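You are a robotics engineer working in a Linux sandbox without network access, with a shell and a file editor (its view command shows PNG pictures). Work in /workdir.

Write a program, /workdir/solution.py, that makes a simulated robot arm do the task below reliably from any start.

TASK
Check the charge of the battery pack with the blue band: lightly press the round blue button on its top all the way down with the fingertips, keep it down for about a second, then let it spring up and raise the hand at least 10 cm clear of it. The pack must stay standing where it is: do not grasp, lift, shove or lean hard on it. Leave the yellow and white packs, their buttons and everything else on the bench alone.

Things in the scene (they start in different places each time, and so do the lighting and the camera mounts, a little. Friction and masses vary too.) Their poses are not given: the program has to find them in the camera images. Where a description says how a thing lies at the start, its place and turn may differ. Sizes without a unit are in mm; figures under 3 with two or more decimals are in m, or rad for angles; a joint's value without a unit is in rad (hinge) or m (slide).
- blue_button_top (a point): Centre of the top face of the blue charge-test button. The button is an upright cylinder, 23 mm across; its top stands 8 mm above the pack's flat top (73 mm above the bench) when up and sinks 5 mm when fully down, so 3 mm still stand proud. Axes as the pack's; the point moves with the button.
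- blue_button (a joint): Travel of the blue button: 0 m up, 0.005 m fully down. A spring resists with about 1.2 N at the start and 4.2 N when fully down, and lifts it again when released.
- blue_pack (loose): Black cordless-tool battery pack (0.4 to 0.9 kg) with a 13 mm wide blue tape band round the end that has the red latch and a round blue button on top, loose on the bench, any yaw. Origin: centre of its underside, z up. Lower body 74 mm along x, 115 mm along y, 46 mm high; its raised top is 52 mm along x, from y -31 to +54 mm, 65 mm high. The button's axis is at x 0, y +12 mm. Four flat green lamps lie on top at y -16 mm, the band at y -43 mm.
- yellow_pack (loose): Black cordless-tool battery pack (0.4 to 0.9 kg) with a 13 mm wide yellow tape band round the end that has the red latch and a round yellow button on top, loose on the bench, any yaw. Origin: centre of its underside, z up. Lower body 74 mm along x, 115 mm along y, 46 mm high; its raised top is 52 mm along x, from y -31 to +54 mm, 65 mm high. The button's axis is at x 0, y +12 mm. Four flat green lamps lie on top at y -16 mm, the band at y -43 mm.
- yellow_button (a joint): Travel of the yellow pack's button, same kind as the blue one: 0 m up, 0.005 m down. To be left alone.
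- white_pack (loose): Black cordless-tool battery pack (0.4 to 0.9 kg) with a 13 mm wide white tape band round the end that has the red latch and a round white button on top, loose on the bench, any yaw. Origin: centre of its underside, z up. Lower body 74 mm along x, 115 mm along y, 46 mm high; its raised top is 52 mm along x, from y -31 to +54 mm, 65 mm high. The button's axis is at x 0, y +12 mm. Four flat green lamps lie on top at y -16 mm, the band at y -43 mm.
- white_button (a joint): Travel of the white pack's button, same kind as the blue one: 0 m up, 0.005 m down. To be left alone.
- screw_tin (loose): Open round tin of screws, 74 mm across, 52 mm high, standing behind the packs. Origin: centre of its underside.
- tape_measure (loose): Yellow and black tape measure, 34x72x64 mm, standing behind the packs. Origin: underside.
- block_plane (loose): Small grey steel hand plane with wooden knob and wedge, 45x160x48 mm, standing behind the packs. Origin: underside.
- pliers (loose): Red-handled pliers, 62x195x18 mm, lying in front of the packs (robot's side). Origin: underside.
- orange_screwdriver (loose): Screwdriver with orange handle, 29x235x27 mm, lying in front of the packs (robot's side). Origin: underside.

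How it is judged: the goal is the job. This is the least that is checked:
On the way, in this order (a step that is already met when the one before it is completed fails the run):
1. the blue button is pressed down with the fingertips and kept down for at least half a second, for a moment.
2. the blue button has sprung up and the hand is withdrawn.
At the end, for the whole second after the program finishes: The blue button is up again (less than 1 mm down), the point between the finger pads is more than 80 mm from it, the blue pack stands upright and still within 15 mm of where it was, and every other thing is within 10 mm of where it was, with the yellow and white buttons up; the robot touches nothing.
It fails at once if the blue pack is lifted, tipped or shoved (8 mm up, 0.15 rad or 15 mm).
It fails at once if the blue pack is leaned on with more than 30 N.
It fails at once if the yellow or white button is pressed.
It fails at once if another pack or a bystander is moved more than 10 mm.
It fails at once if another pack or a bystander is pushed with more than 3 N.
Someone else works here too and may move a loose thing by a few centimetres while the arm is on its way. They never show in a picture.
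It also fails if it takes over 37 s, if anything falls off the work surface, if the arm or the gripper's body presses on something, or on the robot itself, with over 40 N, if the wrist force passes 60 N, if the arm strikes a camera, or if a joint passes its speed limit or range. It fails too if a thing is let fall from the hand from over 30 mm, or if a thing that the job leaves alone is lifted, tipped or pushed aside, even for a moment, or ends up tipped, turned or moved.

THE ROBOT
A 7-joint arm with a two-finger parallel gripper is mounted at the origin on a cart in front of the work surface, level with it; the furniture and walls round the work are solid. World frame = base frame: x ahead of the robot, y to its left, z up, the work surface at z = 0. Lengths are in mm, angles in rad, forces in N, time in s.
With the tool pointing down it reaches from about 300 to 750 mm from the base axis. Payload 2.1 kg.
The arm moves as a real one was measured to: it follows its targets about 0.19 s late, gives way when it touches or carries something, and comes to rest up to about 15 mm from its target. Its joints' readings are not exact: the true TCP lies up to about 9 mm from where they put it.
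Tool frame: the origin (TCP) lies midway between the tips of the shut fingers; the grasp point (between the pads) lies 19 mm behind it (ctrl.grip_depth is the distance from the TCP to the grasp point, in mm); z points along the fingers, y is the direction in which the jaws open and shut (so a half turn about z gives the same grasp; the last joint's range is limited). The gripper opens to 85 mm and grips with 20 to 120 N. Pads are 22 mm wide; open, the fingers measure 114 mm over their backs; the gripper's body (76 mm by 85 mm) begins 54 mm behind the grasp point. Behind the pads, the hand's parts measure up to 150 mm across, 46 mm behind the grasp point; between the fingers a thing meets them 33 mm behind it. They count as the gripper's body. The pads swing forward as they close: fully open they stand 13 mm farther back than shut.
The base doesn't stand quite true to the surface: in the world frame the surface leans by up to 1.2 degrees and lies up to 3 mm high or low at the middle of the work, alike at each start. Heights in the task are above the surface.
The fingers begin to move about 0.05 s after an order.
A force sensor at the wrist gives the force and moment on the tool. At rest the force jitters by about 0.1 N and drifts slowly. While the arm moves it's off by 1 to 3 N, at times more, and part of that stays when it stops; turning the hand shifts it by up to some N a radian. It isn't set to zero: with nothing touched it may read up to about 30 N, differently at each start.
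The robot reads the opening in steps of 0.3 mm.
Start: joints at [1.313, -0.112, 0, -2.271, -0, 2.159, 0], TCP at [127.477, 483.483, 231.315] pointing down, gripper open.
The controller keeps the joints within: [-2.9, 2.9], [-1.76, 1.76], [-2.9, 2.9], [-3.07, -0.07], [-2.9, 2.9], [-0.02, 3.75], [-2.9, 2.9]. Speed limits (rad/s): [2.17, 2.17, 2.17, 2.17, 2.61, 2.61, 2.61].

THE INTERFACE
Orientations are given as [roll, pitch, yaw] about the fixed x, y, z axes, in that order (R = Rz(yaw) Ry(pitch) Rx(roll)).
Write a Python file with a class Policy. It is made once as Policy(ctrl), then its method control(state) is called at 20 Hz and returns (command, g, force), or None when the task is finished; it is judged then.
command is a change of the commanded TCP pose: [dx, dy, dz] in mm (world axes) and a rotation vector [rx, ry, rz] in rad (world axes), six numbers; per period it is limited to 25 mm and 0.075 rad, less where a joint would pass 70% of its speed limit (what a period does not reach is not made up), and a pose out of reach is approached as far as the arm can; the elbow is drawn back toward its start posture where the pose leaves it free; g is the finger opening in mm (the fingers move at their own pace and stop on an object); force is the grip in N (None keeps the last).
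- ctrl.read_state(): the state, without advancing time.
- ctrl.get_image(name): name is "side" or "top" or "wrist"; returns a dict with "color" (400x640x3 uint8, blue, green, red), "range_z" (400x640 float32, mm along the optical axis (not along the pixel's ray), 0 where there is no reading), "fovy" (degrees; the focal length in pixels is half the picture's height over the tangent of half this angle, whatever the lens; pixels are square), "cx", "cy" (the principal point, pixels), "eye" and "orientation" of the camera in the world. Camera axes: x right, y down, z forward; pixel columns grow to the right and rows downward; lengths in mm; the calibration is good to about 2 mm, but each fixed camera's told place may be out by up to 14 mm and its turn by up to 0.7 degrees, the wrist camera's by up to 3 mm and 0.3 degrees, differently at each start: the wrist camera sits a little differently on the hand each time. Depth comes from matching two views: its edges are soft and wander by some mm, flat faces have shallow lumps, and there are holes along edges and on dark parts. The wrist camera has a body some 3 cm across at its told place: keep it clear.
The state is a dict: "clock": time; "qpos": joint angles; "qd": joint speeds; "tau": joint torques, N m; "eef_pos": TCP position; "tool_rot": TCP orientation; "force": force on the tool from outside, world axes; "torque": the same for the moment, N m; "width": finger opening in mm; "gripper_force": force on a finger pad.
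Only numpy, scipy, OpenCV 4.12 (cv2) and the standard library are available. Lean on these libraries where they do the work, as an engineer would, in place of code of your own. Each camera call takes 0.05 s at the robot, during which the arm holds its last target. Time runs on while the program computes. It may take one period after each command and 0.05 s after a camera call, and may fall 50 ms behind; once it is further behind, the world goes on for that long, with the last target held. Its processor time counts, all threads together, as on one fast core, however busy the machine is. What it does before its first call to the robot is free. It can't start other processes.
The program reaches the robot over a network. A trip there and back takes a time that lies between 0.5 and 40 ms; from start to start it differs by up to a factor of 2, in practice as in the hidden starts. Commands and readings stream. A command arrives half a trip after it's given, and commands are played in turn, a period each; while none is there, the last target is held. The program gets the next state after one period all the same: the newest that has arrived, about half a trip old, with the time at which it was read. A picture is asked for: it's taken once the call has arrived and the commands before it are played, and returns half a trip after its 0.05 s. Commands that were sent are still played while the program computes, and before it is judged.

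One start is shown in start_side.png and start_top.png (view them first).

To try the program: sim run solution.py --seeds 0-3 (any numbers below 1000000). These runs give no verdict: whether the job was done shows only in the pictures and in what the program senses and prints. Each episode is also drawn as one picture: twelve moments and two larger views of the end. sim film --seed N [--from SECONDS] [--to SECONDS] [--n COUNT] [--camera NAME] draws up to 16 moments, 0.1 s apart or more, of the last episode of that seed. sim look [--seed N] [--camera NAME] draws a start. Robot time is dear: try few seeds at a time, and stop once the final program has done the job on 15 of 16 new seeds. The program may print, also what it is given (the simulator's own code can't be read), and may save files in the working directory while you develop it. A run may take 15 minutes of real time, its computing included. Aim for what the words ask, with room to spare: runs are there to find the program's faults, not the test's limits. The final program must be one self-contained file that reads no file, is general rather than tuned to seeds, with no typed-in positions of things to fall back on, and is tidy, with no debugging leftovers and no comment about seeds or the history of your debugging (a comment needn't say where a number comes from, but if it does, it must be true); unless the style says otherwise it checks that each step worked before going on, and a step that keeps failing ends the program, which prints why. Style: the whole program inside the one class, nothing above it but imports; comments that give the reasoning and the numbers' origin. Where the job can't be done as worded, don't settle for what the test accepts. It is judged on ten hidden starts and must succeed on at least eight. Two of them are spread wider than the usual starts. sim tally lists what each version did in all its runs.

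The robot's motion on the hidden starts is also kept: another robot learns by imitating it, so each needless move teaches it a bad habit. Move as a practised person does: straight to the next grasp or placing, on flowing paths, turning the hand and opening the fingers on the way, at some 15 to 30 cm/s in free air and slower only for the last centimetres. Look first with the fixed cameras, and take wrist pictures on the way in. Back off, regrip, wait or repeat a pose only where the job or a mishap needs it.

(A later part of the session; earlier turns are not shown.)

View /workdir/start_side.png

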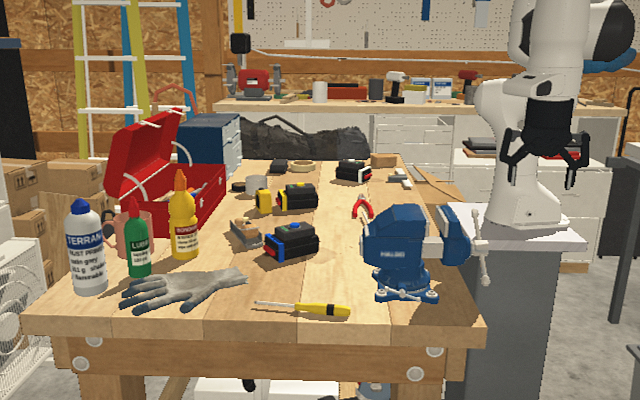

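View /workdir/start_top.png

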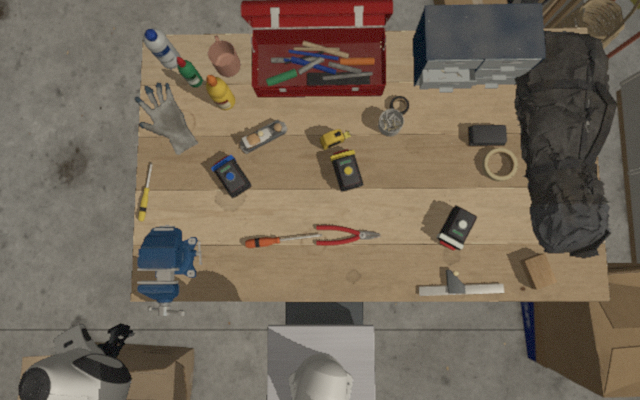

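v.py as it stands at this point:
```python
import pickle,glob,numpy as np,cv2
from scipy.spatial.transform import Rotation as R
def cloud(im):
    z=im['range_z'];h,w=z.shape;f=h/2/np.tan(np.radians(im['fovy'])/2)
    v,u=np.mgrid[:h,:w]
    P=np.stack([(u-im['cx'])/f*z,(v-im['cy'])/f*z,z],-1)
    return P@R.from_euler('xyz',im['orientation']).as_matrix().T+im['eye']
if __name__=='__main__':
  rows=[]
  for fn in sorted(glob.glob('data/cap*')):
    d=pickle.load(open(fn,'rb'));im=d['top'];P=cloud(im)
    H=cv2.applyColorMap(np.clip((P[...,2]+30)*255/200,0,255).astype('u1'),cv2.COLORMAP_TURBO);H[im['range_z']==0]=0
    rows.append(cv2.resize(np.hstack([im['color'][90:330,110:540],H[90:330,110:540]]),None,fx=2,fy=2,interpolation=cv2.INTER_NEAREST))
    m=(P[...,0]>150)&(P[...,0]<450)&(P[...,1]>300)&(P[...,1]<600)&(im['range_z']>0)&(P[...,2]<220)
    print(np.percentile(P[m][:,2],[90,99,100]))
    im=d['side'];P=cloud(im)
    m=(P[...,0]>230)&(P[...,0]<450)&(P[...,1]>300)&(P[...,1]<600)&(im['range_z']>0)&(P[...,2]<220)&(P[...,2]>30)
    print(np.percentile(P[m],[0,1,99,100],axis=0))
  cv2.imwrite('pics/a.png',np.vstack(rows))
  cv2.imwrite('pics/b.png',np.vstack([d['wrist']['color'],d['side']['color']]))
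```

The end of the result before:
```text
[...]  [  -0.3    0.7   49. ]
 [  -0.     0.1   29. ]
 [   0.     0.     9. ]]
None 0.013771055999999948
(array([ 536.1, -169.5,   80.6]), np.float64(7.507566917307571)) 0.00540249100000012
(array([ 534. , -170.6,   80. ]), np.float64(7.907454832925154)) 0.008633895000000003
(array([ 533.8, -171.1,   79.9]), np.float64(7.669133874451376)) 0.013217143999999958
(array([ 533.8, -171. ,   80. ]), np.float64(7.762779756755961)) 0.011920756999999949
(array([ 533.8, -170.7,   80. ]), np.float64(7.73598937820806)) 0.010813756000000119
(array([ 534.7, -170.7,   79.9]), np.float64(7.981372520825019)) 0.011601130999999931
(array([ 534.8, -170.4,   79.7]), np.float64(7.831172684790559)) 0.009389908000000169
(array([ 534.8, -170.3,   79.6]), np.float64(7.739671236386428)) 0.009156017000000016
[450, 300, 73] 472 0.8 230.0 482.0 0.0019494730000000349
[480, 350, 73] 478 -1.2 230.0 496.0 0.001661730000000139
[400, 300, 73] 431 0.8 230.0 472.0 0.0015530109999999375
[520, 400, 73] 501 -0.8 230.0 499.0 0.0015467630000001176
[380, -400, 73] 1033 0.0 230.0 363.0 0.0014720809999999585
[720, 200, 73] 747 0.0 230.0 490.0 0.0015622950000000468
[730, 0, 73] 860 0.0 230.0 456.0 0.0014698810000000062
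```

```bash
cd /workdir; cat solution.py dbg.txt > dev.py; sim run dev.py --seeds 0-1 | tee out.txt
cat > lg.py <<'E'
import pickle,sys,numpy as np
np.set_printoptions(precision=1,suppress=True,linewidth=200)
log,ims=pickle.load(open(sys.argv[1],'rb'));B=log[-1][4];pv=None
for i,(st,ph,tg,tr,b) in enumerate(log):
    v=0 if pv is None else np.linalg.norm(st['eef_pos']-pv['eef_pos'])/max(1e-3,st['clock']-pv['clock']);pv=st
    if np.linalg.norm(st['eef_pos']-B)<250 or i%4==0:print('%.2f'%st['clock'],ph,st['eef_pos']-B,'v%.0f'%v,'cmd',tg-B,'trim',tr,'F',st['force'])
E
python3 lg.py $(grep -o 'data/run.*' out.txt|head -1)
```

```text
seed 0: ran (9.65 s)
  peaks (forces smoothed over 0.04 s; joint_speed as a share of its limit): {'wrist_N': 10.07, 'joint_speed': 0.32}
  printed:
    plan [ 533.7 -165.9   73. ] 857 yaw-bearing 0.00 zmax 230
     fix t=2.77 [-64.4 135.9 144.2] (array([ 537.3, -169.7,   81.2]), 7.3) 10ms
     fix t=3.10 [-31.   66.2 123.4] (array([ 535.1, -170.9,   80.3]), 7.6) 16ms
     fix t=3.43 [ 0.7  2.6 85.2] (array([ 533.6, -170.8,   79.8]), 7.6) 12ms
     fix t=3.82 [ 4.9  4.2 28.2] (array([ 534.7, -170.3,   79.8]), 7.9) 15ms
     fix t=8.25 [  5.7  -1.5 130.9] (array([ 534.2, -172.9,   80.2]), 7.8) 8ms
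    Done: the button stands 7.8 mm proud, 2.7 mm from where it was; the hand is 131 mm clear.
    data/run_40845.pkl
seed 1: ran (10.05 s)
  peaks (forces smoothed over 0.04 s; joint_speed as a share of its limit): {'wrist_N': 9.33, 'joint_speed': 0.32}
  printed:
    plan [ 615.1 -185.1   73. ] 914 yaw-bearing 0.00 zmax 230
     fix t=2.97 [-86.2 132.  142.3] None 4ms
     fix t=3.35 [-30.3  51.1 124.7] (array([ 631.5, -210.3,   83.2]), 7.7) 16ms
     fix t=3.68 [-14.2  16.6  70.8] (array([ 630.1, -211.1,   83. ]), 8.0) 12ms
     fix t=4.12 [ 0.3  5.6 36.7] (array([ 629.9, -211.1,   82.6]), 7.9) 8ms
     fix t=8.65 [  6.1  -1.5 131.4] (array([ 630.4, -213.6,   82.5]), 7.5) 15ms
    Done: the button stands 7.5 mm proud, 2.6 mm from where it was; the hand is 131 mm clear.
    data/run_30946.pkl
seed 0 drawn, picture: /workdir/pics/film_7_0.png
seed 1 drawn, picture: /workdir/pics/film_7_1.png
2 run
0.07 A [-407.5  652.6  149.9] v0 cmd [-404.2  648.6  149.9] trim [-0. -0. -0.] F [  3.3   6.  -10. ]
0.27 A [-407.1  652.1  149.5] v13 cmd [-381.3  621.2  149.9] trim [ 0.2 -0.3  0. ] F [ 2.5  6.1 -9.7]
0.47 A [-392.3  639.   145. ] v166 cmd [-343.2  574.4  151.2] trim [ 1.4 -2.7  1.4] F [  2.    7.2 -10.6]
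0.67 A [-354.6  602.   144. ] v316 cmd [-311.3  531.2  153.8] trim [ 0.4 -5.8  4. ] F [  3.   7. -10.]
0.87 A [-314.3  554.8  148. ] v291 cmd [-283.7  490.   155.2] trim [-4.6 -6.3  5.5] F [  3.6   5.2 -10.5]
1.07 A [-285.9  512.3  151. ] v242 cmd [-256.7  450.1  154.7] trim [-9.4 -5.   5.4] F [ 3.5  6.9 -9.9]
1.27 A [-260.6  471.8  151.1] v240 cmd [-227.9  409.6  153.5] trim [-11.2  -3.6   4.7] F [  3.1   6.  -10. ]
1.47 A [-232.8  430.6  150.1] v254 cmd [-198.3  367.8  152.2] trim [-11.   -2.5   4.1] F [  3.8   5.7 -10.3]
1.67 A [-203.8  387.9  149. ] v260 cmd [-169.7  324.9  150.9] trim [-10.   -1.4   3.8] F [ 4.3  5.3 -9.9]
1.87 A [-178.5  343.2  147.5] v254 cmd [-141.9  281.3  149.4] trim [-8.2  0.1  3.7] F [  4.6   5.5 -10.2]
2.07 A [-157.   298.4  147.7] v247 cmd [-113.3  237.4  147.2] trim [-4.2  2.   3.4] F [  3.9   4.6 -10.7]
2.27 A [-132.9  255.4  148.5] v248 cmd [-84.5 192.3 143.1] trim [1.  3.2 2.1] F [ 3.5  5.7 -9.4]
2.47 A [-105.1  211.3  146.2] v270 cmd [-57.7 145.7 136.9] trim [5.4 3.3 0.3] F [ 4.   5.5 -9.9]
2.62 A [-84.3 175.2 142.3] v278 cmd [-39.5 110.8 131.1] trim [ 7.4  3.5 -0.7] F [  4.    4.9 -10.2]
2.67 A [-77.8 163.4 140.8] v271 cmd [-33.7  99.2 128.9] trim [ 7.8  3.6 -1. ] F [  4.1   5.2 -10.3]
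2.72 A [-71.5 151.8 139.1] v266 cmd [-24.4  79.5 125. ] trim [ 8.2  3.8 -1.1] F [  4.4   6.3 -11.2]
2.85 A [-55.4 121.3 134.3] v261 cmd [-13.4  58.2 123.6] trim [ 8.7  3.9 -1.4] F [ 4.1  4.6 -9.5]
2.90 A [-49.2 109.4 132.3] v272 cmd [ -6.   42.8 119.9] trim [ 8.8  3.9 -1.4] F [ 4.8  4.2 -9.6]
2.95 A [-43.6  97.6 130.1] v264 cmd [ -0.8  31.7 115.1] trim [ 8.9  4.  -1.3] F [ 5.2  3.4 -9.4]
3.00 A [-39.1  87.2 127.9] v230 cmd [  4.3  21.  108.6] trim [ 9.2  3.7 -1.1] F [  3.2   3.8 -10.2]
3.05 A [-34.1  77.4 126.2] v223 cmd [12.6  3.1 95.1] trim [ 9.6  3.3 -0.8] F [ 3.7  4.8 -9.7]
3.18 A [-18.1  47.6 120.9] v257 cmd [12.  -0.1 71.9] trim [10.1  1.7 -1.1] F [ 3.6  4.7 -9.4]
3.23 A [-11.7  35.6 116.7] v285 cmd [10.5  2.1 70.9] trim [10.1  1.3 -1.4] F [ 5.1  4.1 -9.4]
3.28 A [ -6.4  23.8 111.1] v282 cmd [10.1  2.  65.4] trim [ 9.9  1.4 -1.9] F [ 5.2  2.9 -9.9]
3.33 A [ -2.7  13.8 104.3] v252 cmd [10.   1.5 57.7] trim [ 9.5  1.6 -2.4] F [ 5.   2.7 -8.7]
3.38 A [ 0.2  6.6 95.5] v235 cmd [10.3 -0.  40.5] trim [ 9.2  2.  -2.8] F [ 5.   2.8 -9.7]
3.52 A [ 1.8 -0.6 70.4] v197 cmd [ 8.   2.4 27. ] trim [ 8.4  3.3 -1.5] F [  4.1   4.4 -10.5]
3.57 A [ 3.3 -0.1 61.5] v179 cmd [ 7.3  3.  29. ] trim [ 8.   3.5 -0.8] F [  4.2   3.6 -10.2]
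3.62 A [ 4.3  0.6 53. ] v172 cmd [ 6.6  3.1 27.4] trim [ 7.5  3.6 -0.2] F [  3.9   4.4 -12. ]
3.67 A [ 4.7  1.3 45.5] v151 cmd [ 5.9  3.  25.9] trim [6.9 3.5 0.5] F [  3.9   4.5 -10.1]
3.72 A [ 5.   2.2 38.5] v141 cmd [ 5.3  2.8 25. ] trim [6.3 3.3 1.2] F [  4.2   4.4 -11. ]
3.77 A [ 4.5  3.  32.6] v120 cmd [ 4.6  2.4 21.6] trim [5.7 2.9 2. ] F [  4.2   4.4 -10.7]
3.90 A [ 2.9  4.5 23.9] v68 cmd [ 4.3  1.4 18.8] trim [4.7 1.5 4. ] F [  4.1   4.8 -10.9]
3.95 A [ 2.5  4.6 22.6] v27 cmd [ 4.1  0.9 19.6] trim [4.3 1.  4.6] F [  3.7   5.3 -10.5]
4.00 A [ 2.1  4.3 21.7] v20 cmd [ 3.8  0.4 18.5] trim [4.  0.5 5. ] F [  3.4   5.3 -10.2]
4.05 A [ 1.8  3.7 21.2] v16 cmd [ 3.6 -0.  17.1] trim [3.7 0.  5.1] F [  3.9   5.1 -10.1]
4.10 A [ 1.7  3.2 20.7] v15 cmd [ 3.4 -0.4 15.6] trim [ 3.5 -0.4  5.1] F [  4.    4.8 -10.1]
4.15 A [ 1.5  2.7 20.2] v14 cmd [ 3.2 -0.7 14.4] trim [ 3.3 -0.7  4.9] F [  4.1   4.9 -10.1]
4.20 A [ 1.4  2.3 19.8] v12 cmd [ 3.  -1.  13.2] trim [ 3.1 -0.9  4.6] F [ 4.1  4.8 -9.8]
4.25 A [ 1.2  2.  19.2] v13 cmd [ 2.9 -1.2 12. ] trim [ 2.9 -1.2  4.2] F [ 4.4  4.6 -9.8]
4.30 A [ 1.   1.8 18.5] v15 cmd [ 2.8 -1.4 10.9] trim [ 2.8 -1.4  3.6] F [  4.4   4.7 -10.1]
4.35 A [ 0.8  1.7 17.7] v18 cmd [ 2.7 -1.6 10. ] trim [ 2.7 -1.6  3. ] F [  3.9   4.4 -10.6]
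4.40 P [ 0.5  1.6 16.7] v20 cmd [ 2.6 -1.8  9.2] trim [ 2.6 -1.8  3. ] F [  3.6   4.8 -10.3]
4.45 P [ 0.3  1.6 15.6] v23 cmd [ 2.6 -1.9  8.4] trim [ 2.6 -1.9  3. ] F [  4.2   4.8 -10.5]
4.50 P [ 0.1  1.5 14.5] v23 cmd [ 2.6 -2.1  7.6] trim [ 2.6 -2.1  3. ] F [  4.1   4.6 -10. ]
4.55 P [-0.   1.6 13.3] v24 cmd [ 2.6 -2.3  6.8] trim [ 2.6 -2.3  3. ] F [  4.2   5.  -10.1]
4.60 P [-0.1  1.6 12.1] v23 cmd [ 2.6 -2.5  6. ] trim [ 2.6 -2.5  3. ] F [  4.1   4.8 -10. ]
4.65 P [-0.1  1.6 11.1] v21 cmd [ 2.6 -2.6  5.2] trim [ 2.6 -2.6  3. ] F [  3.9   4.6 -10.3]
4.70 P [-0.1  1.7 10.1] v20 cmd [ 2.6 -2.8  4.4] trim [ 2.6 -2.8  3. ] F [ 3.8  4.6 -9.9]
4.75 P [0.  1.7 9.2] v17 cmd [ 2.6 -3.   3.6] trim [ 2.6 -3.   3. ] F [ 3.8  4.4 -9.9]
4.80 P [0.1 1.7 8.4] v17 cmd [ 2.6 -3.2  2.8] trim [ 2.6 -3.2  3. ] F [  3.8   4.7 -10.3]
4.85 P [0.2 1.7 7.6] v16 cmd [ 2.6 -3.4  2. ] trim [ 2.6 -3.4  3. ] F [  4.    4.4 -10.3]
4.90 P [0.3 1.7 6.8] v15 cmd [ 2.6 -3.6  1.2] trim [ 2.6 -3.6  3. ] F [  4.    4.7 -10.1]
4.95 P [0.4 1.7 6. ] v16 cmd [ 2.5 -3.8  0.4] trim [ 2.5 -3.8  3. ] F [  4.    4.9 -10.3]
5.00 P [0.5 1.7 5.3] v15 cmd [ 2.5 -4.  -0.4] trim [ 2.5 -4.   3. ] F [  3.9   4.6 -10.2]
5.05 P [0.5 1.6 4.5] v16 cmd [ 2.4 -4.1 -1.2] trim [ 2.4 -4.1  3. ] F [  3.9   4.6 -10.1]
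5.10 P [0.6 1.5 3.7] v16 cmd [ 2.3 -4.3 -2. ] trim [ 2.3 -4.3  3. ] F [  3.6   4.7 -10.2]
5.15 P [0.5 1.3 2.9] v17 cmd [ 2.3 -4.4 -2.8] trim [ 2.3 -4.4  3. ] F [  3.4   4.4 -10.3]
5.20 P [0.5 1.1 2.1] v16 cmd [ 2.2 -4.6 -3.6] trim [ 2.2 -4.6  3. ] F [  3.7   4.3 -10. ]
5.25 P [0.5 0.9 1.3] v17 cmd [ 2.2 -4.7 -4.4] trim [ 2.2 -4.7  3. ] F [ 3.8  4.1 -9.9]
5.30 P [0.4 0.6 0.5] v17 cmd [ 2.1 -4.7 -5.2] trim [ 2.1 -4.7  3. ] F [  4.2   4.7 -10.2]
5.35 P [ 0.4  0.4 -0.3] v16 cmd [ 2.1 -4.8 -6. ] trim [ 2.1 -4.8  3. ] F [ 4.   4.9 -9.9]
5.40 P [ 0.3  0.3 -1. ] v15 cmd [ 2.1 -4.8 -6.8] trim [ 2.1 -4.8  3. ] F [ 3.7  5.5 -9.2]
5.45 P [ 0.4  0.3 -1.5] v9 cmd [ 2.1 -4.8 -7.6] trim [ 2.1 -4.8  3. ] F [ 3.5  4.8 -8.4]
5.50 P [ 0.4  0.3 -1.7] v5 cmd [ 2.1 -4.8 -8.4] trim [ 2.1 -4.8  3. ] F [ 3.4  4.9 -8.5]
5.55 P [ 0.4  0.4 -1.9] v4 cmd [ 2.1 -4.8 -9.2] trim [ 2.1 -4.8  3. ] F [ 3.6  5.1 -8. ]
5.60 P [ 0.4  0.4 -2.2] v4 cmd [  2.1  -4.8 -10. ] trim [ 2.1 -4.8  3. ] F [ 3.4  5.  -8. ]
5.65 P [ 0.4  0.3 -2.4] v5 cmd [  2.1  -4.8 -10.7] trim [ 2.1 -4.8  3. ] F [ 3.2  5.1 -7.7]
5.70 P [ 0.4  0.3 -2.8] v7 cmd [  2.1  -4.8 -11.4] trim [ 2.1 -4.8  3. ] F [ 3.4  4.9 -7.7]
5.75 P [ 0.4  0.3 -3.1] v7 cmd [  2.1  -4.8 -12.1] trim [ 2.1 -4.8  3. ] F [ 3.6  4.9 -7.4]
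5.80 P [ 0.4  0.3 -3.6] v9 cmd [  2.1  -4.8 -12.8] trim [ 2.1 -4.8  3. ] F [ 3.4  5.2 -7.4]
5.85 P [ 0.4  0.3 -4. ] v8 cmd [  2.1  -4.8 -13.4] trim [ 2.1 -4.8  3. ] F [ 3.4  5.3 -7.2]
5.90 P [ 0.4  0.3 -4.4] v8 cmd [  2.1  -4.8 -14. ] trim [ 2.1 -4.8  3. ] F [ 3.3  5.  -6.6]
5.95 P [ 0.4  0.3 -4.8] v8 cmd [  2.1  -4.8 -14.5] trim [ 2.1 -4.8  3. ] F [ 3.5  5.1 -6.6]
6.00 P [ 0.5  0.3 -5.2] v7 cmd [  2.1  -4.8 -15. ] trim [ 2.1 -4.8  3. ] F [ 3.4  5.4 -6.2]
6.05 P [ 0.5  0.3 -5.5] v7 cmd [  2.1  -4.8 -15.5] trim [ 2.1 -4.8  3. ] F [ 3.   5.4 -6.2]
6.10 P [ 0.5  0.3 -5.8] v6 cmd [  2.1  -4.8 -16. ] trim [ 2.1 -4.8  3. ] F [ 3.1  5.7 -6.1]
6.15 P [ 0.5  0.3 -6. ] v3 cmd [  2.1  -4.8 -16.1] trim [ 2.1 -4.8  3. ] F [ 2.1  5.8 -3.8]
6.20 P [ 0.5  0.3 -6.1] v2 cmd [  2.1  -4.8 -16. ] trim [ 2.1 -4.8  3. ] F [ 1.7  6.  -2.1]
6.25 P [ 0.4  0.3 -6.1] v2 cmd [  2.1  -4.8 -15.7] trim [ 2.1 -4.8  3. ] F [ 1.3  6.1 -0.7]
6.30 P [ 0.5  0.3 -6.1] v0 cmd [  2.1  -4.8 -15.3] trim [ 2.1 -4.8  3. ] F [ 1.3  6.1 -0.6]
6.35 P [ 0.5  0.3 -6.1] v0 cmd [  2.1  -4.8 -15. ] trim [ 2.1 -4.8  3. ] F [ 1.4  6.2 -0.5]
6.40 P [ 0.4  0.3 -6.1] v0 cmd [  2.1  -4.8 -14.7] trim [ 2.1 -4.8  3. ] F [ 1.5  6.1 -0.9]
6.45 P [ 0.4  0.3 -6.1] v0 cmd [  2.1  -4.8 -14.4] trim [ 2.1 -4.8  3. ] F [ 1.5  6.2 -1. ]
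6.50 P [ 0.5  0.3 -6.1] v1 cmd [  2.1  -4.8 -14.1] trim [ 2.1 -4.8  3. ] F [ 1.5  6.1 -1.1]
6.55 P [ 0.4  0.2 -6.1] v1 cmd [  2.1  -4.8 -13.9] trim [ 2.1 -4.8  3. ] F [ 1.6  6.  -1.4]
6.60 P [ 0.4  0.2 -6.1] v0 cmd [  2.1  -4.8 -13.7] trim [ 2.1 -4.8  3. ] F [ 1.7  6.  -1.5]
6.65 P [ 0.4  0.2 -6.1] v0 cmd [  2.1  -4.8 -13.5] trim [ 2.1 -4.8  3. ] F [ 1.8  6.  -1.8]
6.70 P [ 0.4  0.2 -6.1] v0 cmd [  2.1  -4.8 -13.3] trim [ 2.1 -4.8  3. ] F [ 1.9  6.1 -1.8]
6.75 P [ 0.4  0.2 -6.1] v1 cmd [  2.1  -4.8 -13.2] trim [ 2.1 -4.8  3. ] F [ 1.9  6.2 -1.8]
6.80 P [ 0.4  0.2 -6.1] v0 cmd [  2.1  -4.8 -13. ] trim [ 2.1 -4.8  3. ] F [ 1.9  6.1 -2. ]
6.85 P [ 0.4  0.2 -6.1] v0 cmd [  2.1  -4.8 -12.9] trim [ 2.1 -4.8  3. ] F [ 2.   6.1 -2.1]
6.90 P [ 0.4  0.2 -6. ] v1 cmd [  2.1  -4.8 -12.8] trim [ 2.1 -4.8  3. ] F [ 1.9  6.  -2.2]
6.95 P [ 0.4  0.2 -6.1] v1 cmd [  2.1  -4.8 -12.7] trim [ 2.1 -4.8  3. ] F [ 2.   6.1 -2.3]
7.00 P [ 0.4  0.2 -6. ] v1 cmd [  2.1  -4.8 -12.7] trim [ 2.1 -4.8  3. ] F [ 2.   6.2 -2.5]
7.05 R [ 0.4  0.2 -6.1] v1 cmd [  2.1  -4.8 -11.2] trim [ 2.1 -4.8  3. ] F [ 2.1  6.  -2.5]
7.10 R [ 0.4  0.2 -6. ] v1 cmd [ 2.1 -4.8 -8.2] trim [ 2.1 -4.8  3. ] F [ 2.   6.2 -2.6]
7.15 R [ 0.4  0.2 -6.1] v1 cmd [ 2.1 -4.8 -3.7] trim [ 2.1 -4.8  3. ] F [ 2.   6.1 -2.7]
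7.20 R [ 0.4  0.2 -6. ] v1 cmd [ 2.1 -4.8  2.3] trim [ 2.1 -4.8  3. ] F [ 2.2  6.2 -3.2]
7.25 R [ 0.5  0.2 -5.9] v2 cmd [ 2.1 -4.8  9.8] trim [ 2.1 -4.8  3. ] F [ 2.3  6.1 -4.9]
7.30 R [ 0.5  0.1 -5.8] v3 cmd [ 2.1 -4.8 18.8] trim [ 2.1 -4.8  3. ] F [ 2.5  6.  -6.4]
7.35 R [ 0.7  0.1 -5.4] v9 cmd [ 2.1 -4.8 29.3] trim [ 2.1 -4.8  3. ] F [ 1.5  6.3 -6.8]
7.40 R [ 1.1 -0.2 -4.3] v23 cmd [ 2.1 -4.8 41.3] trim [ 2.1 -4.8  3. ] F [ 1.6  6.  -7.4]
7.45 R [ 1.7 -0.5 -2.1] v48 cmd [ 2.1 -4.8 54.3] trim [ 2.1 -4.8  3. ] F [ 2.5  5.7 -9.6]
7.50 R [ 2.5 -1.   1.5] v74 cmd [ 2.1 -4.8 67.3] trim [ 2.1 -4.8  3. ] F [  3.9   5.2 -10.9]
7.55 R [ 3.5 -1.5  6.9] v110 cmd [ 2.1 -4.8 80.3] trim [ 2.1 -4.8  3. ] F [  4.3   5.2 -11.7]
7.60 R [ 4.3 -1.9 14.3] v149 cmd [ 2.1 -4.8 92.8] trim [ 2.1 -4.8  3. ] F [  4.1   5.  -12.2]
7.65 R [ 5.1 -2.2 24. ] v194 cmd [  2.1  -4.8 103.6] trim [ 2.1 -4.8  3. ] F [  3.4   4.3 -11.7]
7.70 R [ 6.1 -2.4 35.6] v233 cmd [  2.1  -4.8 112.9] trim [ 2.1 -4.8  3. ] F [  4.    5.2 -12. ]
7.75 R [ 6.9 -2.6 48.7] v264 cmd [  2.1  -4.8 120.4] trim [ 2.1 -4.8  3. ] F [  3.5   4.8 -10.4]
7.80 R [ 7.6 -2.6 62.7] v281 cmd [  2.1  -4.8 126.3] trim [ 2.1 -4.8  3. ] F [  4.4   5.2 -10.2]
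7.85 R [ 8.1 -2.5 76.9] v284 cmd [  2.1  -4.8 130.5] trim [ 2.1 -4.8  3. ] F [ 5.   4.9 -9.3]
7.90 R [ 8.2 -2.4 90.4] v269 cmd [  2.1  -4.8 132. ] trim [ 2.1 -4.8  3. ] F [ 4.3  5.7 -8.6]
7.95 R [  8.1  -2.3 102.5] v242 cmd [  2.1  -4.8 132. ] trim [ 2.1 -4.8  3. ] F [ 3.6  5.  -8.4]
8.00 R [  7.7  -2.1 112.7] v205 cmd [  2.1  -4.8 132. ] trim [ 2.1 -4.8  3. ] F [ 3.4  4.6 -8.6]
8.05 R [  7.2  -1.9 120.8] v161 cmd [  2.1  -4.8 132. ] trim [ 2.1 -4.8  3. ] F [ 3.9  5.2 -9.1]
8.10 R [  6.7  -1.7 126.4] v114 cmd [  2.1  -4.8 132. ] trim [ 2.1 -4.8  3. ] F [ 4.1  5.  -8.3]
8.15 R [  6.3  -1.6 129.7] v66 cmd [  2.1  -4.8 132. ] trim [ 2.1 -4.8  3. ] F [ 3.5  4.5 -8.8]
8.20 R [  5.9  -1.6 131. ] v27 cmd [  2.1  -4.8 132. ] trim [ 2.1 -4.8  3. ] F [ 3.6  4.8 -9.1]
8.25 R [  5.7  -1.5 130.9] v4 cmd [  2.1  -4.8 132. ] trim [-3.6 -3.2  1.1] F [  3.7   4.4 -10.1]
```

View /workdir/pics/film_7_1.png

```bash
cd /workdir; python3 lg.py data/run_30946.pkl | sed -n 14,110p
cat > mo.py <<'E'
import pickle,sys,numpy as np,cv2
rows=[]
for fn in sys.argv[1:]:
    log,ims=pickle.load(open(fn,'rb'));r=[cv2.resize(i[2]['color'],(320,200),interpolation=cv2.INTER_AREA) for i in ims][:6]
    rows.append(np.hstack(r+[r[0]*0]*(6-len(r))))
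cv2.imwrite('pics/a.png',np.vstack(rows))
E
python3 mo.py data/run_40845.pkl data/run_30946.pkl
```

View /workdir/pics/a.png

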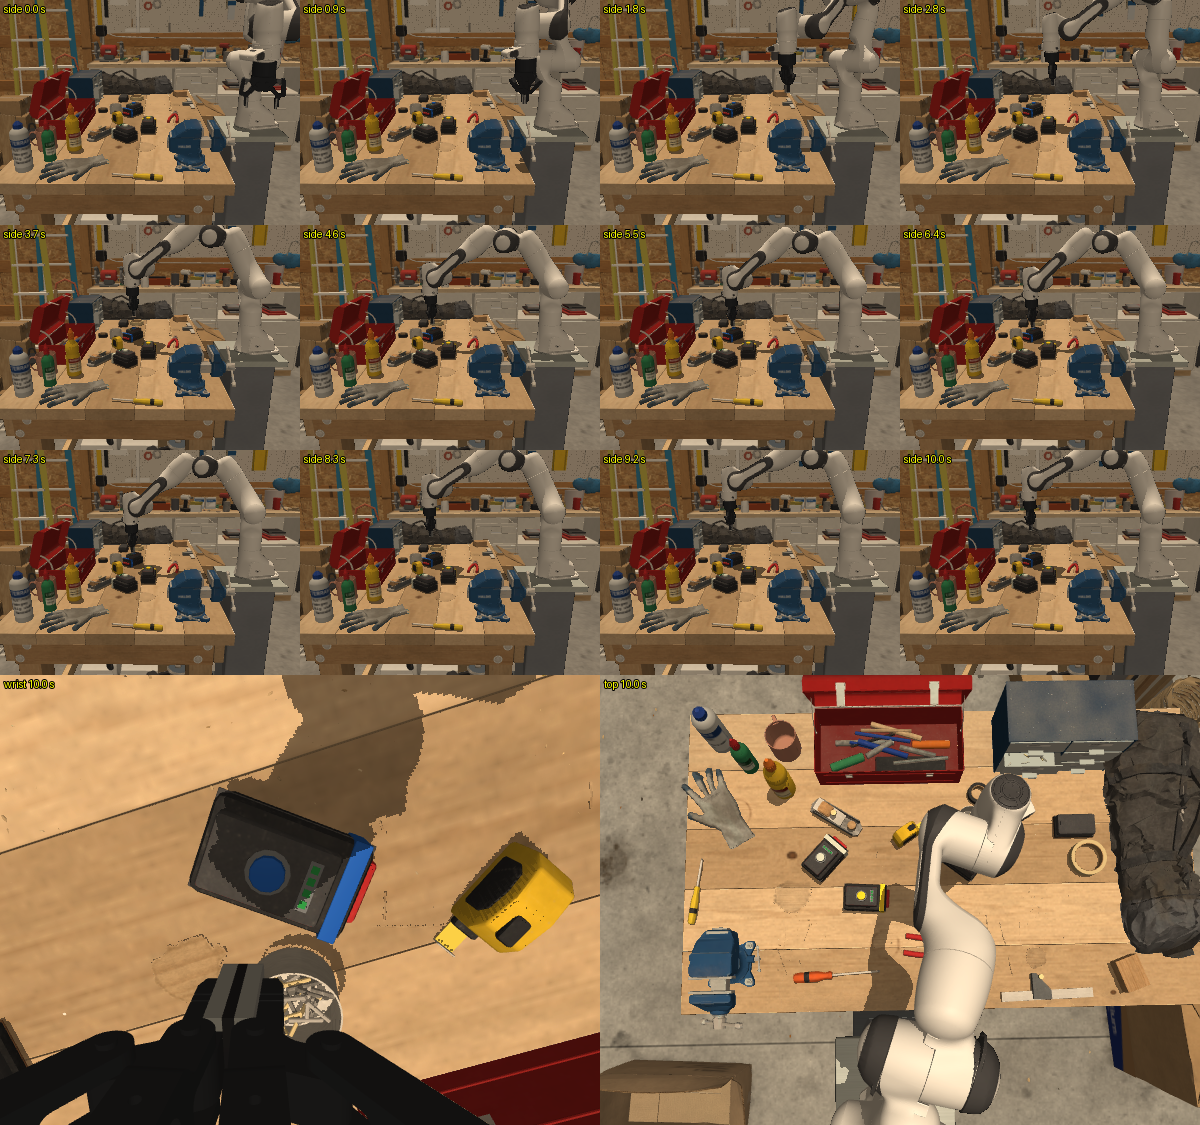

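```text
2.67 A [-147.2  220.1  140.1] v261 cmd [-93.3 162.2 131.5] trim [ 8.4  5.  -1.8] F [-0.  -5.3 -1.4]
2.87 A [-116.4  178.8  135.4] v259 cmd [-64.  119.  124.7] trim [ 9.1  4.8 -2. ] F [ 0.1 -4.8 -2.6]
2.92 A [-108.7  168.5  134.1] v259 cmd [-51.9 100.6 121.2] trim [ 9.1  4.6 -2. ] F [-0.7 -6.1 -2.9]
3.05 A [-88.3 140.3 130.2] v263 cmd [-39.5  80.9 115.3] trim [ 8.9  4.  -2. ] F [-0.6 -6.  -3.3]
3.10 A [-80.  129.1 128.5] v281 cmd [-31.9  68.7 110.9] trim [ 8.7  3.8 -2. ] F [ 0.1 -5.8 -2.6]
3.15 A [-72.2 117.8 126.5] v277 cmd [-25.5  58.5 105.9] trim [ 8.4  3.7 -2. ] F [ 1.2 -6.8 -1.8]
3.20 A [-65.8 107.8 124. ] v243 cmd [-19.3  48.6  99.6] trim [ 8.2  3.5 -2. ] F [ 0.6 -5.4 -3.3]
3.25 A [-59.2  98.3 121.4] v237 cmd [-13.6  39.5  91.5] trim [ 8.   3.2 -1.9] F [ 0.2 -4.2 -3.3]
3.30 A [-52.2  88.1 118.5] v255 cmd [-6.  27.3 77.7] trim [ 7.8  2.9 -1.9] F [-0.3 -4.6 -2.7]
3.43 A [-34.4  58.3 107.3] v274 cmd [ 4.3 10.8 63.9] trim [ 7.4  2.8 -2.2] F [ 0.6 -5.9 -0.8]
3.48 A [-28.6  47.7 100.8] v274 cmd [ 4.5 10.3 64.7] trim [ 7.2  3.  -2.2] F [ 0.9 -6.  -2.4]
3.53 A [-23.9  38.2  93.3] v259 cmd [ 5.9  8.4 61.1] trim [ 7.2  3.1 -2.1] F [-1.1 -6.8 -3.1]
3.58 A [-20.4  30.3  85.6] v232 cmd [ 7.1  6.9 58. ] trim [ 7.6  2.9 -1.7] F [-1.  -5.8 -3.7]
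3.63 A [-16.4  23.5  78.2] v218 cmd [ 9.4  4.  52. ] trim [ 8.1  2.7 -1.2] F [ 0.4 -6.2 -4. ]
3.77 A [-7.7 10.2 61.7] v171 cmd [ 9.3  3.4 41.4] trim [9.  2.7 1.4] F [ 0.3 -5.5 -3.4]
3.82 A [-5.4  7.5 57. ] v118 cmd [ 9.5  3.2 40.1] trim [9.3 2.7 2.4] F [ 0.6 -5.7 -3.5]
3.87 A [-3.5  5.7 53.1] v94 cmd [ 9.6  3.  36.2] trim [9.4 2.8 3.2] F [-0.1 -5.9 -3.6]
3.92 A [-2.2  4.6 50. ] v71 cmd [ 9.7  2.8 32.7] trim [9.5 2.7 3.9] F [-0.3 -5.7 -2.6]
3.97 A [-1.2  4.4 46.9] v65 cmd [ 9.7  2.6 29.9] trim [9.6 2.5 4.3] F [-0.2 -5.7 -3.3]
4.02 A [-0.6  4.6 43.6] v66 cmd [ 9.7  2.3 27.8] trim [9.6 2.3 4.6] F [-0.3 -5.4 -2.8]
4.07 A [-0.1  5.1 40.3] v67 cmd [ 9.7  1.7 23.6] trim [9.6 1.8 4.7] F [ 0.  -4.8 -2.6]
4.20 A [ 1.2  6.2 32. ] v64 cmd [ 9.3  0.2 20.8] trim [9.2 0.2 4.6] F [-0.2 -5.8 -2.5]
4.25 A [ 1.6  6.3 29. ] v59 cmd [ 9.1 -0.5 21. ] trim [ 9.1 -0.5  4.5] F [-0.1 -5.7 -2.8]
4.30 A [ 1.7  6.1 26.4] v54 cmd [ 8.9 -1.1 19.9] trim [ 8.9 -1.1  4.5] F [ 0.2 -5.2 -2.9]
4.35 A [ 1.8  5.8 24.2] v44 cmd [ 8.7 -1.7 18.6] trim [ 8.7 -1.8  4.4] F [-0.3 -5.3 -2.7]
4.40 A [ 1.7  5.3 22.3] v38 cmd [ 8.5 -2.3 17.3] trim [ 8.5 -2.3  4.3] F [-0.3 -5.4 -2.5]
4.45 A [ 1.8  4.9 21. ] v28 cmd [ 8.3 -2.8 16.1] trim [ 8.3 -2.8  4.1] F [-0.3 -5.8 -2.8]
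4.50 A [ 1.8  4.5 20. ] v22 cmd [ 8.1 -3.3 14.9] trim [ 8.1 -3.3  3.9] F [ 0.  -5.6 -2.4]
4.55 A [ 1.9  4.2 19.1] v18 cmd [ 7.9 -3.8 13.7] trim [ 7.9 -3.8  3.7] F [ 0.3 -5.4 -2.5]
4.60 A [ 2.   3.9 18.4] v17 cmd [ 7.7 -4.2 12.6] trim [ 7.7 -4.2  3.4] F [ 0.  -5.6 -2.2]
4.65 A [ 2.1  3.5 17.5] v18 cmd [ 7.5 -4.6 11.4] trim [ 7.5 -4.6  3. ] F [ 0.  -5.9 -2.2]
4.70 A [ 2.2  3.1 16.7] v19 cmd [ 7.2 -5.  10.1] trim [ 7.2 -5.   2.7] F [-0.1 -5.8 -2.7]
4.75 A [ 2.1  2.6 15.8] v22 cmd [ 7.  -5.2  9.1] trim [ 7.  -5.2  2.3] F [ 0.1 -5.3 -2.2]
4.80 P [ 2.1  2.  14.8] v22 cmd [ 6.8 -5.5  8.3] trim [ 6.8 -5.5  2.3] F [ 0.  -5.3 -2.1]
4.85 P [ 2.1  1.5 13.7] v24 cmd [ 6.5 -5.6  7.5] trim [ 6.5 -5.6  2.3] F [ 0.3 -5.6 -2. ]
4.90 P [ 2.   1.  12.5] v25 cmd [ 6.3 -5.7  6.7] trim [ 6.3 -5.7  2.3] F [-0.2 -5.5 -2.2]
4.95 P [ 2.   0.6 11.4] v25 cmd [ 6.1 -5.8  5.9] trim [ 6.1 -5.8  2.3] F [-0.3 -6.  -2.6]
5.00 P [ 1.9  0.2 10.3] v24 cmd [ 5.9 -5.8  5.1] trim [ 5.9 -5.8  2.3] F [-0.4 -6.  -2.3]
5.05 P [ 1.9 -0.2  9.2] v21 cmd [ 5.7 -5.8  4.3] trim [ 5.7 -5.8  2.3] F [-0.4 -5.5 -2.4]
5.10 P [ 1.9 -0.4  8.3] v20 cmd [ 5.5 -5.7  3.5] trim [ 5.5 -5.7  2.3] F [-0.  -5.2 -2.4]
5.15 P [ 1.9 -0.6  7.4] v18 cmd [ 5.3 -5.7  2.7] trim [ 5.3 -5.7  2.3] F [ 0.  -5.4 -2. ]
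5.20 P [ 1.9 -0.8  6.7] v16 cmd [ 5.1 -5.6  1.9] trim [ 5.1 -5.6  2.3] F [-0.1 -5.2 -2.2]
5.25 P [ 1.9 -0.9  6. ] v14 cmd [ 4.8 -5.5  1.1] trim [ 4.8 -5.5  2.3] F [-0.1 -5.  -2.6]
5.30 P [ 1.9 -1.1  5.3] v14 cmd [ 4.6 -5.4  0.3] trim [ 4.6 -5.4  2.3] F [-0.2 -5.5 -2.2]
5.35 P [ 2.  -1.1  4.6] v14 cmd [ 4.4 -5.2 -0.5] trim [ 4.4 -5.2  2.3] F [-0.2 -5.7 -2.3]
5.40 P [ 2.1 -1.2  3.9] v14 cmd [ 4.2 -5.1 -1.3] trim [ 4.2 -5.1  2.3] F [-0.1 -5.7 -2.3]
5.45 P [ 2.1 -1.2  3.3] v14 cmd [ 3.9 -5.  -2.1] trim [ 3.9 -5.   2.3] F [-0.2 -5.7 -2.2]
5.50 P [ 2.2 -1.2  2.5] v15 cmd [ 3.7 -4.8 -2.9] trim [ 3.7 -4.8  2.3] F [-0.2 -5.8 -2.3]
5.55 P [ 2.1 -1.2  1.7] v16 cmd [ 3.5 -4.7 -3.7] trim [ 3.5 -4.7  2.3] F [ 0.2 -5.6 -2.3]
5.60 P [ 2.  -1.2  1. ] v16 cmd [ 3.3 -4.6 -4.5] trim [ 3.3 -4.6  2.3] F [-0.5 -5.2 -2.5]
5.65 P [ 1.8 -1.1  0.1] v17 cmd [ 3.1 -4.5 -5.3] trim [ 3.1 -4.5  2.3] F [-0.2 -5.5 -2.8]
5.70 P [ 1.6 -1.  -0.8] v18 cmd [ 2.9 -4.3 -6.1] trim [ 2.9 -4.3  2.3] F [-0.3 -5.6 -1.9]
5.75 P [ 1.7 -1.  -1.3] v10 cmd [ 2.9 -4.3 -6.9] trim [ 2.9 -4.3  2.3] F [-0.3 -5.3 -1.1]
5.80 P [ 1.7 -1.  -1.6] v7 cmd [ 2.9 -4.3 -7.7] trim [ 2.9 -4.3  2.3] F [-0.4 -5.7 -0.8]
5.85 P [ 1.7 -1.  -1.9] v5 cmd [ 2.9 -4.3 -8.5] trim [ 2.9 -4.3  2.3] F [-0.5 -5.7 -0.6]
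5.90 P [ 1.7 -1.  -2.2] v7 cmd [ 2.9 -4.3 -9.3] trim [ 2.9 -4.3  2.3] F [-0.7 -5.5 -0.5]
5.95 P [ 1.7 -1.  -2.5] v5 cmd [  2.9  -4.3 -10.1] trim [ 2.9 -4.3  2.3] F [-0.8 -5.4 -0.4]
6.00 P [ 1.7 -1.  -2.8] v7 cmd [  2.9  -4.3 -10.8] trim [ 2.9 -4.3  2.3] F [-1.1 -5.8  0. ]
6.05 P [ 1.7 -1.  -3.1] v7 cmd [  2.9  -4.3 -11.5] trim [ 2.9 -4.3  2.3] F [-0.5 -5.7  0.2]
6.10 P [ 1.7 -1.  -3.4] v6 cmd [  2.9  -4.3 -12.2] trim [ 2.9 -4.3  2.3] F [-0.6 -5.4  0.3]
6.15 P [ 1.8 -1.  -3.7] v5 cmd [  2.9  -4.3 -12.9] trim [ 2.9 -4.3  2.3] F [-0.6 -5.4  0.3]
6.20 P [ 1.7 -1.  -4. ] v6 cmd [  2.9  -4.3 -13.5] trim [ 2.9 -4.3  2.3] F [-0.8 -5.3  0.6]
6.25 P [ 1.7 -1.  -4.3] v6 cmd [  2.9  -4.3 -14.2] trim [ 2.9 -4.3  2.3] F [-0.8 -5.3  0.8]
6.30 P [ 1.8 -1.  -4.5] v4 cmd [  2.9  -4.3 -14.8] trim [ 2.9 -4.3  2.3] F [-0.8 -5.4  0.6]
6.35 P [ 1.8 -1.  -4.8] v6 cmd [  2.9  -4.3 -15.4] trim [ 2.9 -4.3  2.3] F [-1.1 -5.5  0.8]
6.40 P [ 1.7 -1.1 -5.1] v7 cmd [  2.9  -4.3 -16. ] trim [ 2.9 -4.3  2.3] F [-1.  -5.3  1.2]
6.45 P [ 1.8 -1.  -5.4] v6 cmd [  2.9  -4.3 -16.5] trim [ 2.9 -4.3  2.3] F [-0.8 -5.3  1.3]
6.50 P [ 1.8 -1.  -5.7] v6 cmd [  2.9  -4.3 -17.1] trim [ 2.9 -4.3  2.3] F [-0.6 -5.6  1.4]
6.55 P [ 1.8 -1.  -6. ] v6 cmd [  2.9  -4.3 -17.3] trim [ 2.9 -4.3  2.3] F [-1.1 -5.   3.6]
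6.60 P [ 1.8 -1.  -6.1] v2 cmd [  2.9  -4.3 -17.4] trim [ 2.9 -4.3  2.3] F [-1.3 -4.9  4.4]
6.65 P [ 1.8 -1.  -6.2] v1 cmd [  2.9  -4.3 -17.3] trim [ 2.9 -4.3  2.3] F [-1.7 -4.8  5.5]
6.70 P [ 1.8 -1.  -6.2] v1 cmd [  2.9  -4.3 -17. ] trim [ 2.9 -4.3  2.3] F [-2.1 -4.8  6.5]
6.75 P [ 1.8 -1.  -6.3] v1 cmd [  2.9  -4.3 -16.8] trim [ 2.9 -4.3  2.3] F [-2.1 -4.7  6.7]
6.80 P [ 1.8 -1.  -6.3] v1 cmd [  2.9  -4.3 -16.5] trim [ 2.9 -4.3  2.3] F [-2.1 -4.7  6.5]
6.85 P [ 1.8 -1.  -6.3] v1 cmd [  2.9  -4.3 -16.3] trim [ 2.9 -4.3  2.3] F [-2.  -4.7  6.5]
6.90 P [ 1.8 -1.  -6.2] v1 cmd [  2.9  -4.3 -16.1] trim [ 2.9 -4.3  2.3] F [-1.9 -4.7  6.3]
6.95 P [ 1.8 -1.  -6.3] v1 cmd [  2.9  -4.3 -15.9] trim [ 2.9 -4.3  2.3] F [-1.9 -4.7  6.2]
7.00 P [ 1.8 -1.  -6.2] v1 cmd [  2.9  -4.3 -15.7] trim [ 2.9 -4.3  2.3] F [-1.8 -4.7  6.1]
7.05 P [ 1.8 -1.  -6.2] v1 cmd [  2.9  -4.3 -15.6] trim [ 2.9 -4.3  2.3] F [-1.7 -4.8  5.9]
7.10 P [ 1.8 -1.1 -6.2] v1 cmd [  2.9  -4.3 -15.4] trim [ 2.9 -4.3  2.3] F [-1.7 -4.8  5.9]
7.15 P [ 1.7 -1.1 -6.2] v1 cmd [  2.9  -4.3 -15.3] trim [ 2.9 -4.3  2.3] F [-1.7 -4.8  5.8]
7.20 P [ 1.8 -1.  -6.2] v1 cmd [  2.9  -4.3 -15.2] trim [ 2.9 -4.3  2.3] F [-1.7 -4.9  5.7]
7.25 P [ 1.8 -1.1 -6.2] v1 cmd [  2.9  -4.3 -15.1] trim [ 2.9 -4.3  2.3] F [-1.7 -4.9  5.6]
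7.30 P [ 1.8 -1.1 -6.2] v1 cmd [  2.9  -4.3 -15. ] trim [ 2.9 -4.3  2.3] F [-1.7 -4.9  5.5]
7.35 P [ 1.8 -1.1 -6.2] v1 cmd [  2.9  -4.3 -14.9] trim [ 2.9 -4.3  2.3] F [-1.7 -5.   5.5]
7.40 P [ 1.8 -1.  -6.2] v1 cmd [  2.9  -4.3 -14.8] trim [ 2.9 -4.3  2.3] F [-1.5 -4.9  5.4]
7.45 R [ 1.8 -1.1 -6.2] v1 cmd [  2.9  -4.3 -13.3] trim [ 2.9 -4.3  2.3] F [-1.6 -4.9  5.4]
7.50 R [ 1.8 -1.1 -6.2] v1 cmd [  2.9  -4.3 -10.3] trim [ 2.9 -4.3  2.3] F [-1.6 -4.8  5.4]
7.55 R [ 1.8 -1.1 -6.2] v1 cmd [ 2.9 -4.3 -5.8] trim [ 2.9 -4.3  2.3] F [-1.6 -4.9  5.3]
7.60 R [ 1.8 -1.1 -6.2] v0 cmd [ 2.9 -4.3  0.2] trim [ 2.9 -4.3  2.3] F [-1.4 -4.9  4.7]
7.65 R [ 1.8 -1.1 -6.1] v2 cmd [ 2.9 -4.3  7.7] trim [ 2.9 -4.3  2.3] F [-1.2 -5.1  3.4]
7.70 R [ 1.8 -1.2 -5.9] v3 cmd [ 2.9 -4.3 16.7] trim [ 2.9 -4.3  2.3] F [-1.  -5.1  1.5]
7.75 R [ 2.  -1.2 -5.6] v8 cmd [ 2.9 -4.3 27.2] trim [ 2.9 -4.3  2.3] F [-2.  -5.1  1.3]
7.80 R [ 2.3 -1.3 -4.6] v20 cmd [ 2.9 -4.3 39.2] trim [ 2.9 -4.3  2.3] F [-2.2 -5.   0.6]
7.85 R [ 3.  -1.6 -2.4] v46 cmd [ 2.9 -4.3 52.2] trim [ 2.9 -4.3  2.3] F [-2.1 -4.6 -1.5]
7.90 R [ 3.9 -1.9  1. ] v71 cmd [ 2.9 -4.3 65.2] trim [ 2.9 -4.3  2.3] F [-0.5 -5.5 -3.5]
7.95 R [ 4.8 -2.2  6.1] v104 cmd [ 2.9 -4.3 78.2] trim [ 2.9 -4.3  2.3] F [ 0.7 -5.5 -3.5]
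```

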